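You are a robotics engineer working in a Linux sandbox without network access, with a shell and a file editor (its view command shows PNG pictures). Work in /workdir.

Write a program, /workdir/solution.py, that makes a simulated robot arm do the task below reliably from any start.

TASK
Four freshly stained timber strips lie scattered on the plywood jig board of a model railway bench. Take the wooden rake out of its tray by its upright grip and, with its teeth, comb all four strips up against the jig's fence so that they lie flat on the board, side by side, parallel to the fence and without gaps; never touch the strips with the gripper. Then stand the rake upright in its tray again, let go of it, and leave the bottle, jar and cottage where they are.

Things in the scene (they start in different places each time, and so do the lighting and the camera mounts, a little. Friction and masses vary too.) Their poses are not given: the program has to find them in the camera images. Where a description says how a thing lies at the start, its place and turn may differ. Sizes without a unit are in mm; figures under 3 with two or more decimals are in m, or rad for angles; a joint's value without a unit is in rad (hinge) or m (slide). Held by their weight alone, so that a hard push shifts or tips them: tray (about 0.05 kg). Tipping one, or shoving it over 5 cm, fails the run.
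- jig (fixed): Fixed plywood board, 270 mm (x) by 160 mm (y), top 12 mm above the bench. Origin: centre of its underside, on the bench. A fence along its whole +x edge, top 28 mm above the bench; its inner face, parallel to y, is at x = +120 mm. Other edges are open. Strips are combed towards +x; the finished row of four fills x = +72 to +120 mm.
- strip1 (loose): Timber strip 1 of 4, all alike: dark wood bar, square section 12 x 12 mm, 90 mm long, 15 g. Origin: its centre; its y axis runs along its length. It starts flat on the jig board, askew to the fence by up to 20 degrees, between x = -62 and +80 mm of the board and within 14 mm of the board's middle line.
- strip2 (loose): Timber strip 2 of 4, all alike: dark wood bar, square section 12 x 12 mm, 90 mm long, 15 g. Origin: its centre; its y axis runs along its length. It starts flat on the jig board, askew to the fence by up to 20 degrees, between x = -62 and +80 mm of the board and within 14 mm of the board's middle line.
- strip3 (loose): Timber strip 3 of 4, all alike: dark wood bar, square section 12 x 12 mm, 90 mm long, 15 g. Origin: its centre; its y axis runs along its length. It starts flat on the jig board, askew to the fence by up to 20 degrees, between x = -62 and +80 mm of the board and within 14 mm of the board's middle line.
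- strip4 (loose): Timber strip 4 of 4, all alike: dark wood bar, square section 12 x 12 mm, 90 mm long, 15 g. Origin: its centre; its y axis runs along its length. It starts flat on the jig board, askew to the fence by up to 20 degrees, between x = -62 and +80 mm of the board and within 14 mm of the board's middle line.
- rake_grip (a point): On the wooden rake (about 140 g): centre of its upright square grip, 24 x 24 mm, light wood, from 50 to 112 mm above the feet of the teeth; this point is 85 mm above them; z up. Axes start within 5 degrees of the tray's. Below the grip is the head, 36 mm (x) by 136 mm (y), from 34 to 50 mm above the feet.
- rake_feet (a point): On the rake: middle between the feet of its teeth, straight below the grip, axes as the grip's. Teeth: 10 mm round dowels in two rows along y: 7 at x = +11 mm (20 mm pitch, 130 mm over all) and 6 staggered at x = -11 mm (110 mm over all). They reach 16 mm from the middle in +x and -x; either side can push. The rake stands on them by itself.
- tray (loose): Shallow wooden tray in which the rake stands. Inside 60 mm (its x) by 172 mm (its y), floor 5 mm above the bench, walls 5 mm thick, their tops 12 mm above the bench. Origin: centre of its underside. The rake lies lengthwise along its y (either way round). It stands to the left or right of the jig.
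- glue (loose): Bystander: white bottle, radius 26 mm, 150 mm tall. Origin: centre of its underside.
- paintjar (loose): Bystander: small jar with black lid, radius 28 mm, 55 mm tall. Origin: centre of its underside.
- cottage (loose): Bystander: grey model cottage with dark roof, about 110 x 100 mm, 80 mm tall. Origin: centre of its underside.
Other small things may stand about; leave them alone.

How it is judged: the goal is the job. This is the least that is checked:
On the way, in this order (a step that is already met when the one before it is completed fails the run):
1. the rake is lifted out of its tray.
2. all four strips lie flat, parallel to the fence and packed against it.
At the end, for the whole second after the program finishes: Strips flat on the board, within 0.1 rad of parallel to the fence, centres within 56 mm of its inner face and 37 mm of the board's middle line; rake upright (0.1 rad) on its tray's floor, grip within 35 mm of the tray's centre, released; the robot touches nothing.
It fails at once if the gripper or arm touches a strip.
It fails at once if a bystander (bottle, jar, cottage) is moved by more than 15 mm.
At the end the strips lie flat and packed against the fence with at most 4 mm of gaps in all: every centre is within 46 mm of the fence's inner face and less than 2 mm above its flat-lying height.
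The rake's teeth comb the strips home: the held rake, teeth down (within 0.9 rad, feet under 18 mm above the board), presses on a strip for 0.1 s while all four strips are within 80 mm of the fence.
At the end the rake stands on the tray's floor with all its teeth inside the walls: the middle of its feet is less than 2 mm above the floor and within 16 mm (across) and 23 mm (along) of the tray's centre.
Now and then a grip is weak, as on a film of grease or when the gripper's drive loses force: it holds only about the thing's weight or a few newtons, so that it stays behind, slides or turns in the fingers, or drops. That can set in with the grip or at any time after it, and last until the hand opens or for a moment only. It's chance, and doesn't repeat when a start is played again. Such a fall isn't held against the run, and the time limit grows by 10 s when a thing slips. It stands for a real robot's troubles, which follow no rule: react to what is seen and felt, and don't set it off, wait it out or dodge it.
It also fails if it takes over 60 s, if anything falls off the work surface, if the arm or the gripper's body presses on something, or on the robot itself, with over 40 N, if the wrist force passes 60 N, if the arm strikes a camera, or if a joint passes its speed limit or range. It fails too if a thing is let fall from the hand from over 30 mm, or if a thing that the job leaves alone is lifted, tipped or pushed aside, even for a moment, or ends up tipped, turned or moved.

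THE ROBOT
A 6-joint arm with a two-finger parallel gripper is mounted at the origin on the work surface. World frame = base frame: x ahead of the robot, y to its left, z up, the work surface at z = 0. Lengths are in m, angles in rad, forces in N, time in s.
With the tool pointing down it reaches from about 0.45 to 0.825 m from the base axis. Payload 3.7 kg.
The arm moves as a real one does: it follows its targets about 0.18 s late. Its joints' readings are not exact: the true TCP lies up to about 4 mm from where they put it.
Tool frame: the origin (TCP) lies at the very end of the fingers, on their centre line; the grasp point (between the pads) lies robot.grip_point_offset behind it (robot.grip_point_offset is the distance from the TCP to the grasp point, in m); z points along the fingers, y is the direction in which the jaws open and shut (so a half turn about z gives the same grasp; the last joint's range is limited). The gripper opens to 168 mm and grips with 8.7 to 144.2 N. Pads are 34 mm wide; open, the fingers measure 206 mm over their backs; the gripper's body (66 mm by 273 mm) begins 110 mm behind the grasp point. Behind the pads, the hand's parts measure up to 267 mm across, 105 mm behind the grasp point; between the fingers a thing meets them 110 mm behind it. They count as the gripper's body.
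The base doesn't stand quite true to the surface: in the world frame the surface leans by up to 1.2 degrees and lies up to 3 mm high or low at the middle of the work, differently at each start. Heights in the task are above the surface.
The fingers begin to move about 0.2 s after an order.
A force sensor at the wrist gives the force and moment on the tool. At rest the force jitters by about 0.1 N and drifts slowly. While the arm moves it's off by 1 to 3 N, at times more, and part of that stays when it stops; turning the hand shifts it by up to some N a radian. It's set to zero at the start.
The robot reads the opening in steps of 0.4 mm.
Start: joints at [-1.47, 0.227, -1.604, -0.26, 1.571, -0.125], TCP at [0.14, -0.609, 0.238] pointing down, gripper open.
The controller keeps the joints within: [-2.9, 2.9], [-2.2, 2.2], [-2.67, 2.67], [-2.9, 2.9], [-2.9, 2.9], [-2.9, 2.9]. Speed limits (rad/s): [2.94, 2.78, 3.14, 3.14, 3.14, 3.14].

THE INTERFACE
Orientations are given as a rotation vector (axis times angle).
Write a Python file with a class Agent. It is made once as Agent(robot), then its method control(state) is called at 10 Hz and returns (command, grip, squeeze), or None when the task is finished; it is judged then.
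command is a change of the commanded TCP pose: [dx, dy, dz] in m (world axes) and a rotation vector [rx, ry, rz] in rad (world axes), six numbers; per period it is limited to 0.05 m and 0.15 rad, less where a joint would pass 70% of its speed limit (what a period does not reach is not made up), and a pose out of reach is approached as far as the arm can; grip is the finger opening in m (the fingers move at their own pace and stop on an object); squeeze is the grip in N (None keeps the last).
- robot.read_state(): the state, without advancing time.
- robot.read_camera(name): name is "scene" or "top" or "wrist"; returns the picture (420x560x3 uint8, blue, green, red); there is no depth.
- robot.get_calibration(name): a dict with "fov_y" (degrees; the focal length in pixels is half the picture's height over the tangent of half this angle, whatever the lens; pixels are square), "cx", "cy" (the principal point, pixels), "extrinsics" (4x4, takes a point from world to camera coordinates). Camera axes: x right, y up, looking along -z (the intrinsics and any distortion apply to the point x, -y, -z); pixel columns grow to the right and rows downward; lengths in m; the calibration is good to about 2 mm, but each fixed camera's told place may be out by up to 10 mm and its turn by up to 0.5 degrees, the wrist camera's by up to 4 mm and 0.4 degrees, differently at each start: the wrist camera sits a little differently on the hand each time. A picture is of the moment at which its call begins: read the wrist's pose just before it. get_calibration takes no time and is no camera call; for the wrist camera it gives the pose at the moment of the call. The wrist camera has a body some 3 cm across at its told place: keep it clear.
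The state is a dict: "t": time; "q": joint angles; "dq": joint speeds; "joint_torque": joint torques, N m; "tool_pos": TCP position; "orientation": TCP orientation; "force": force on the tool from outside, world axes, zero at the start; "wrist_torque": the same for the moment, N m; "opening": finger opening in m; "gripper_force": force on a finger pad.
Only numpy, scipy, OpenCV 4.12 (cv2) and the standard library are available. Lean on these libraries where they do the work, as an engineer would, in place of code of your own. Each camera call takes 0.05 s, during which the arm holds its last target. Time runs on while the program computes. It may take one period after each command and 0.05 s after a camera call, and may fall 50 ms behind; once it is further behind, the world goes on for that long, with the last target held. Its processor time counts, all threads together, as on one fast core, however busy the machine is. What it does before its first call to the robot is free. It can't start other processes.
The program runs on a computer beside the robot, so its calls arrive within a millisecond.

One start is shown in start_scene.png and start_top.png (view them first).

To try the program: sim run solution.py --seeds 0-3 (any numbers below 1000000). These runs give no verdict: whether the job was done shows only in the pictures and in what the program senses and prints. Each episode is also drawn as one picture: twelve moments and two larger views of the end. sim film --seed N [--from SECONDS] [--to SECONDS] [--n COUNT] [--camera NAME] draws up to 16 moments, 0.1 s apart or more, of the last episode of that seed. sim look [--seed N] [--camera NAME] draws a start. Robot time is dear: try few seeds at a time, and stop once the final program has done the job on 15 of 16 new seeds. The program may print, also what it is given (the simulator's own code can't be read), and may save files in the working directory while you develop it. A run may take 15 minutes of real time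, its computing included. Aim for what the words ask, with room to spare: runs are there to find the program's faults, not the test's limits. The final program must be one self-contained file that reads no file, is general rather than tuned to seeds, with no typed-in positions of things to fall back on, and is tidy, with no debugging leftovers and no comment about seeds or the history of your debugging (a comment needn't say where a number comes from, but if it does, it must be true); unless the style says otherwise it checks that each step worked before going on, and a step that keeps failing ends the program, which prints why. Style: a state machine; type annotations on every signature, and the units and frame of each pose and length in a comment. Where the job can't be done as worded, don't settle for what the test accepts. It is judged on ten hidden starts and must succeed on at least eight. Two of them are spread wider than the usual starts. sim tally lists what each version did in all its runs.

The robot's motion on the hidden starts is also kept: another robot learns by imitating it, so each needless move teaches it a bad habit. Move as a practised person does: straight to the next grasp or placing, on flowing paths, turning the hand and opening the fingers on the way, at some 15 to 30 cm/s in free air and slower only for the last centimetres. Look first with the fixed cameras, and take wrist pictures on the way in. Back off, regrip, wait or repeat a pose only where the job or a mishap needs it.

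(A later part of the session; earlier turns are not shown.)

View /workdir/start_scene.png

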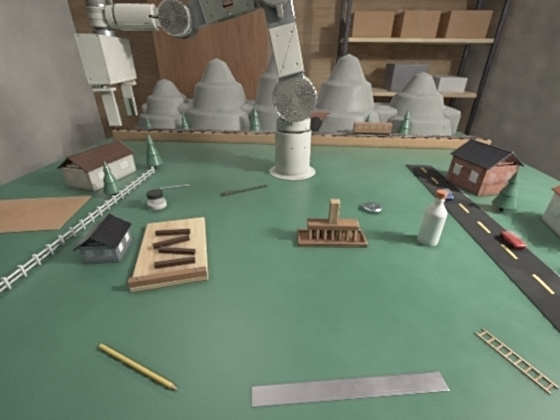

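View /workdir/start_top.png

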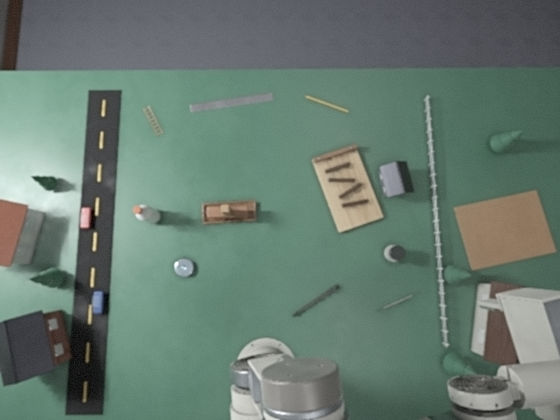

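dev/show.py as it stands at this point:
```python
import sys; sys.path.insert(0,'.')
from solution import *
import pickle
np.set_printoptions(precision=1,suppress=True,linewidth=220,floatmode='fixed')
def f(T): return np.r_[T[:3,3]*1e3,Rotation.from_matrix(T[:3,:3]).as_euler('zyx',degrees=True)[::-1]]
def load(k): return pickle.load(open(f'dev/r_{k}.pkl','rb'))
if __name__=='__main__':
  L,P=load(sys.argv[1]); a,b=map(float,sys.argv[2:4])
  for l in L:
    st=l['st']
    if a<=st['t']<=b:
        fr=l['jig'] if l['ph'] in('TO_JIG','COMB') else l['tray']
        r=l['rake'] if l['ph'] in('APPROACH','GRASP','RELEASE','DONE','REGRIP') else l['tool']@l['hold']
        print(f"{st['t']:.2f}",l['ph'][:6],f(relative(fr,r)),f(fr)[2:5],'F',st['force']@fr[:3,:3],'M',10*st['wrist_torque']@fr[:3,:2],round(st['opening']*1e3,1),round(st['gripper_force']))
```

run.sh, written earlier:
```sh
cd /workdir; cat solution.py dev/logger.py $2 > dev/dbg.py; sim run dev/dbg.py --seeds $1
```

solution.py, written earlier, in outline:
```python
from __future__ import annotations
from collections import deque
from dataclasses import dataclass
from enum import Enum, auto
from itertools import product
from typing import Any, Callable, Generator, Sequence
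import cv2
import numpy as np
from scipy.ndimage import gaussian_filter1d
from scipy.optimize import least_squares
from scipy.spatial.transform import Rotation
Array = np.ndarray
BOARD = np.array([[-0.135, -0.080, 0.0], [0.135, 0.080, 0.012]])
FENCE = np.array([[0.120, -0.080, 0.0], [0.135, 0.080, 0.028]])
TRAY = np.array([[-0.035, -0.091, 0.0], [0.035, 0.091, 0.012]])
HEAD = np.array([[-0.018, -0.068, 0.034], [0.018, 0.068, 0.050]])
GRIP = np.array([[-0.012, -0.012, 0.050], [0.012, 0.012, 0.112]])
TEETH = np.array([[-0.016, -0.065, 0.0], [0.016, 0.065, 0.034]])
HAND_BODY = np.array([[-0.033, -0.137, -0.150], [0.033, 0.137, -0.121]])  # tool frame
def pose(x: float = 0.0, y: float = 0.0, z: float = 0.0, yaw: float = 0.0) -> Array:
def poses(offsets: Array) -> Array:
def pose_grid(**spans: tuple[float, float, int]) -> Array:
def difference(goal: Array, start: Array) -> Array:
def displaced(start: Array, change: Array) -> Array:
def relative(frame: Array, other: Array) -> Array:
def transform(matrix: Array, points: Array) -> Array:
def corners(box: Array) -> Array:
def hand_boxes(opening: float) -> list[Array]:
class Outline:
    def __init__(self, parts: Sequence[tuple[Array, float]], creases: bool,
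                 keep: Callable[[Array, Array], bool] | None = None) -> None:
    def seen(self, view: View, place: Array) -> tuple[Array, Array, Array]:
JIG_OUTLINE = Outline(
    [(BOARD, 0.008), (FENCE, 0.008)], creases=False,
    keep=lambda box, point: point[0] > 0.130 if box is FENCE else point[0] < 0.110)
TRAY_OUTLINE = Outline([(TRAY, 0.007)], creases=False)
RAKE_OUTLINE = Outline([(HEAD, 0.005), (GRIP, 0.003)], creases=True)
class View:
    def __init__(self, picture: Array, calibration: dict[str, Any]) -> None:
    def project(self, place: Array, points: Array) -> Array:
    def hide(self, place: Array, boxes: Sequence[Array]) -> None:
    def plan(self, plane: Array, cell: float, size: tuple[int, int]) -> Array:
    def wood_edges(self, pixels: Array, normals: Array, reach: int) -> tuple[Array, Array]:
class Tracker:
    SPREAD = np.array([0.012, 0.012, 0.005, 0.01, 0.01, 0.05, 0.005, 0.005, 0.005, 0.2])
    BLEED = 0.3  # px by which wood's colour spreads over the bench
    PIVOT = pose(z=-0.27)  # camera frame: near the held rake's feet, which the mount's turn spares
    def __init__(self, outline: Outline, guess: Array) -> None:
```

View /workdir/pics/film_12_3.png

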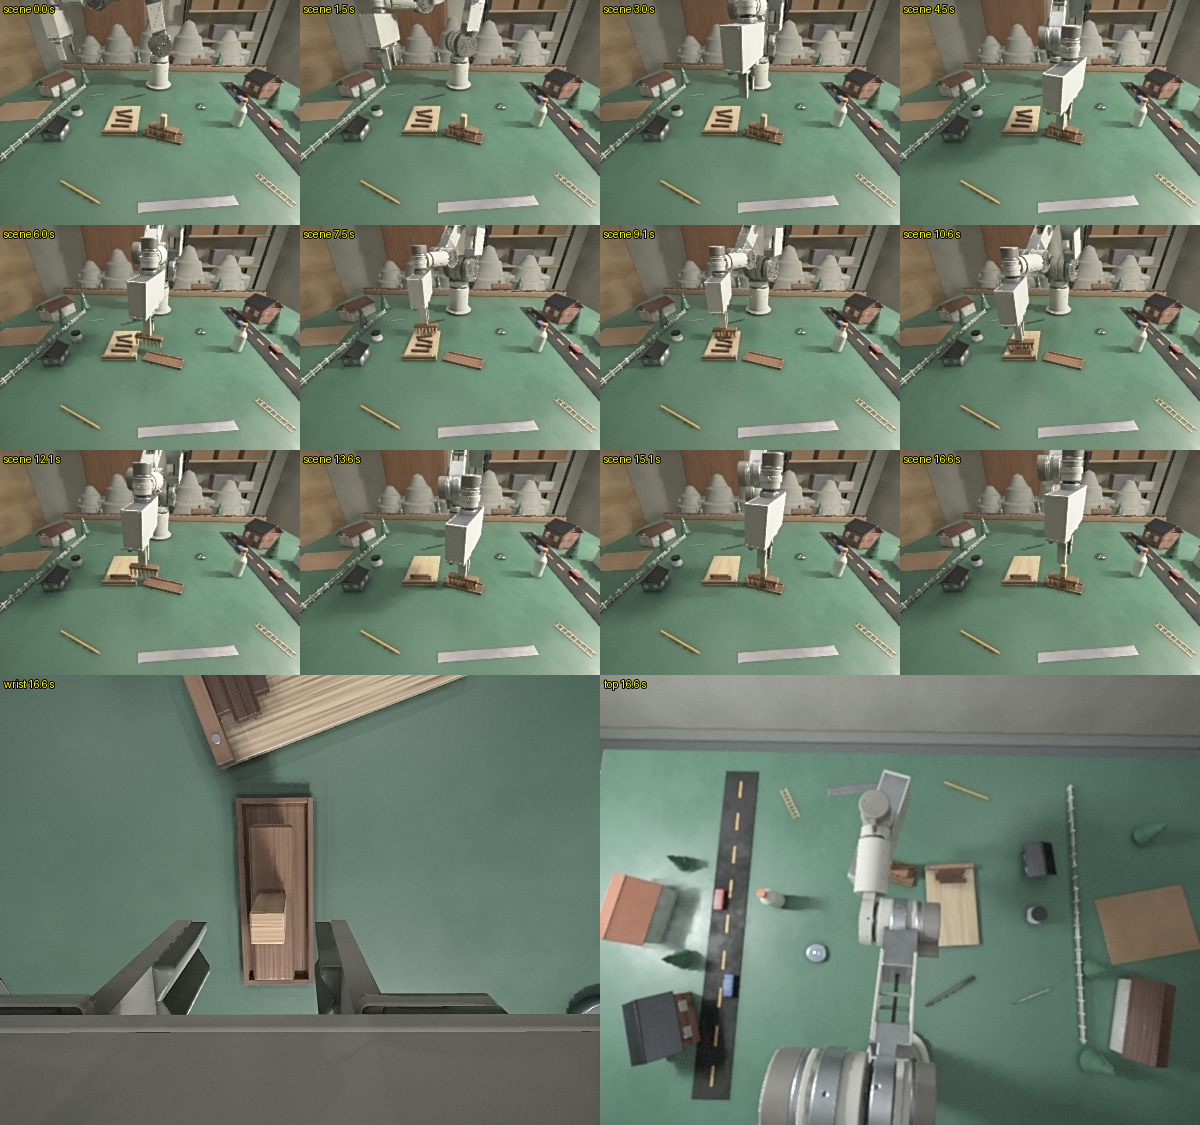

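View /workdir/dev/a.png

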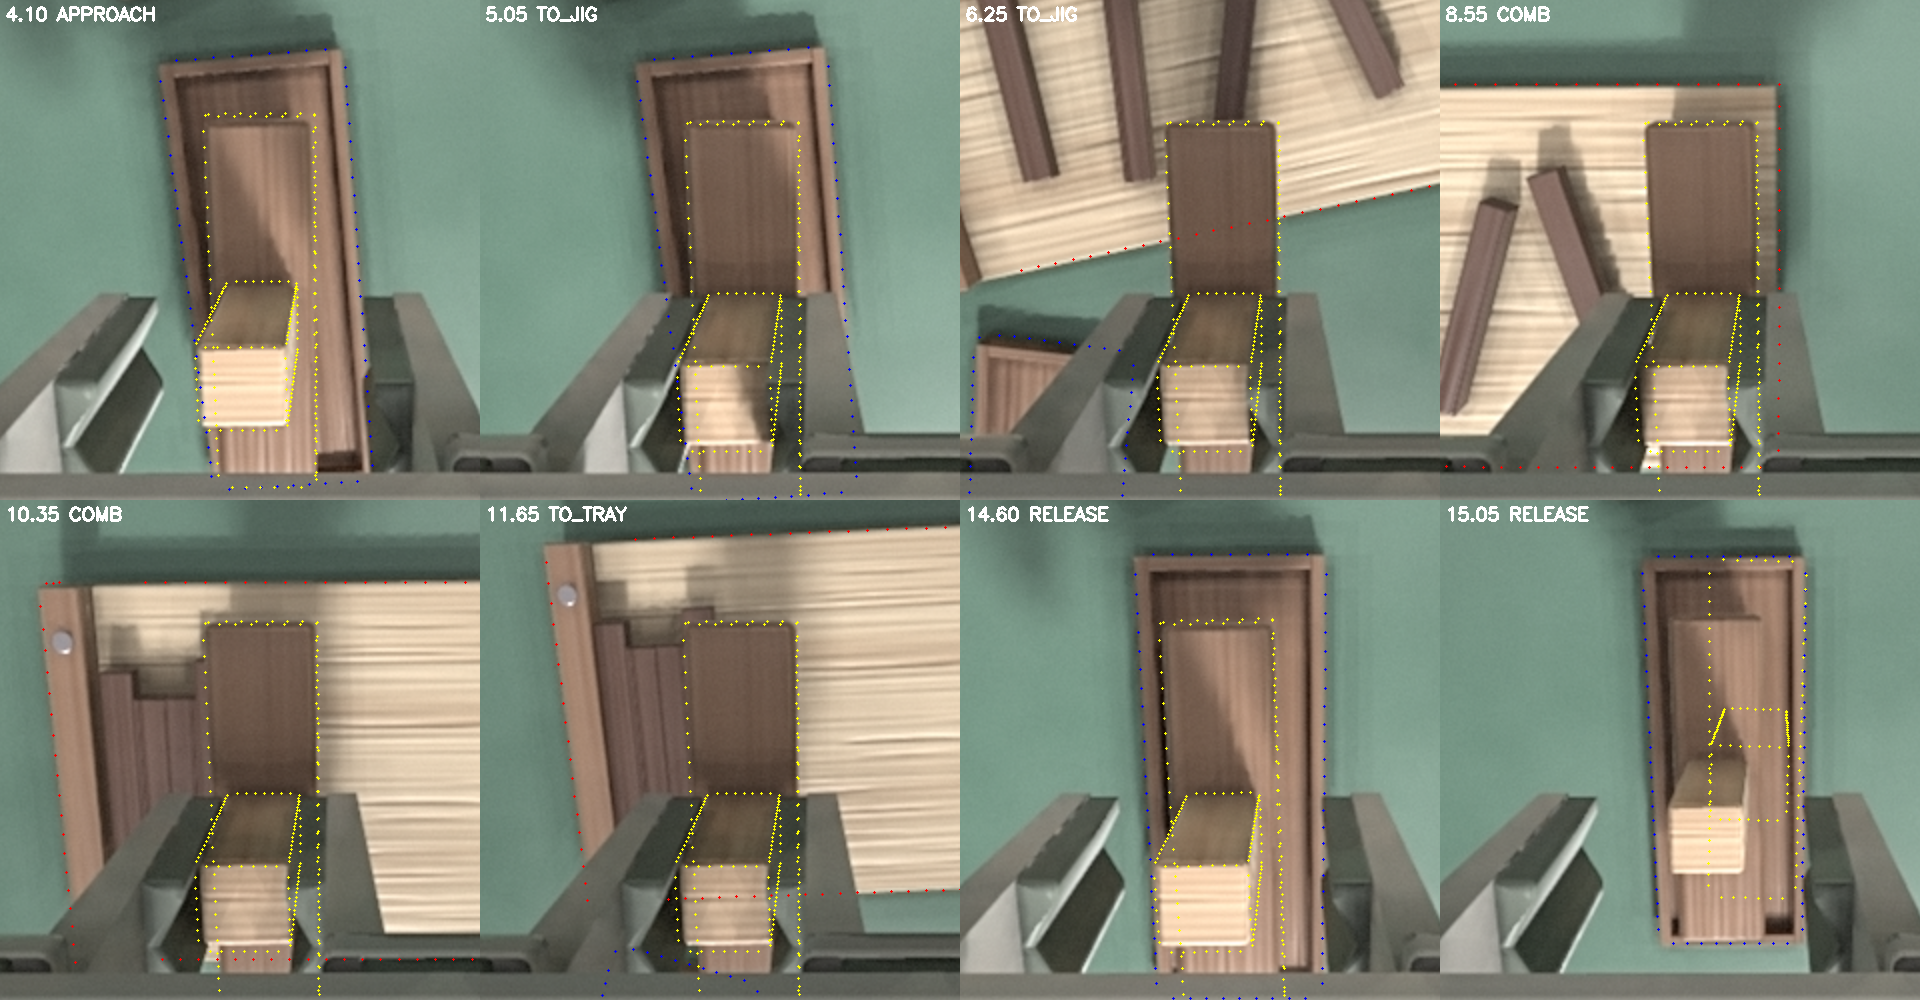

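```bash
cd /workdir; sh dev/run.sh 4-6; cat > dev/t3.py <<'E'
from show import *
import solution as S
from scipy.optimize import differential_evolution as de
ims=[]
for k in (151391,78733,159073,349269):
  L,P=load(k); A=[p for p in P if p['n']=='wrist']
  for p in ([p for p in A if p['ph']=='APPROACH'][-4],[p for p in A if p['ph']=='TO_JIG'][7],[p for p in A if p['ph']=='TO_JIG'][-1],A[-1]):
    im=cv2.GaussianBlur(p['im'][110:320,180:300].astype(np.float32),(0,0),1); b,g,r=cv2.split(im); h=(g-b)/np.maximum(r-b,1)
    ims.append(np.hstack([p['im'][110:320,180:300],cv2.applyColorMap(np.clip((h-.25)*510,0,255).astype(np.uint8),2)]))
    v=View(p['im'],p['cal']); rk=p['rake'] if p['ph'] in('APPROACH','RELEASE') else p['tool']@p['hold']
    q=v.project(rk,np.array([[0,-.05,.05],[0,-.012,.08],[0,0,.112]])).astype(int)
    print(k,p['ph'],[round(float(h[min(y-110,209),x-180]),2) for x,y in q])
cv2.imwrite('dev/a.png',cv2.resize(np.vstack([np.hstack(ims[i:i+4]) for i in range(0,16,4)]),None,fx=2,fy=2))
E
python3 dev/t3.py
```

View /workdir/dev/a.png

```text
seed 4: ran (17.8 s, 0.05 s of it while the program computed)
  peaks (forces smoothed over 0.04 s; joint_speed as a share of its limit): {'wrist_N': 8.87, 'joint_speed': 0.3}
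  printed:
    10.9 s, COMB: the row measures 47.8 mm
    16.4 s, DONE: the strips are packed and the rake stands in its tray
    key 78733
seed 5: ran (13.15 s)
  peaks (forces smoothed over 0.04 s; joint_speed as a share of its limit): {'wrist_N': 30.76, 'joint_speed': 0.3}
  printed:
    11.7 s, COMB: the rake met no resistance at the fence
    11.8 s, REGRIP: giving up: todo
    key 159073
seed 6: ran (17.5 s)
  peaks (forces smoothed over 0.04 s; joint_speed as a share of its limit): {'wrist_N': 14.29, 'joint_speed': 0.24}
  printed:
    11.2 s, COMB: the row measures 47.5 mm
    16.1 s, DONE: the strips are packed and the rake stands in its tray
    key 349269
seed 4 drawn, picture: /workdir/pics/film_15_4.png
seed 5 drawn, picture: /workdir/pics/film_15_5.png
seed 6 drawn, picture: /workdir/pics/film_15_6.png
3 run
151391 APPROACH [0.38, 0.49, 0.51]
151391 TO_JIG [0.38, 0.49, 0.5]
151391 TO_JIG [0.38, 0.55, 0.5]
151391 RELEASE [0.38, 0.39, 0.45]
78733 APPROACH [0.37, 0.53, 0.49]
78733 TO_JIG [0.37, 0.41, 0.58]
78733 TO_JIG [0.62, 0.39, 0.7]
78733 RELEASE [0.36, 0.37, 0.37]
159073 APPROACH [0.41, 0.57, 0.53]
159073 TO_JIG [0.41, 0.57, 0.54]
159073 TO_JIG [0.4, 0.6, 0.53]
159073 COMB [0.4, 0.58, 0.52]
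349269 APPROACH [0.43, 0.46, 0.54]
349269 TO_JIG [0.43, 0.49, 0.55]
349269 TO_JIG [0.43, 0.52, 0.54]
349269 RELEASE [0.42, 0.41, 0.5]
```

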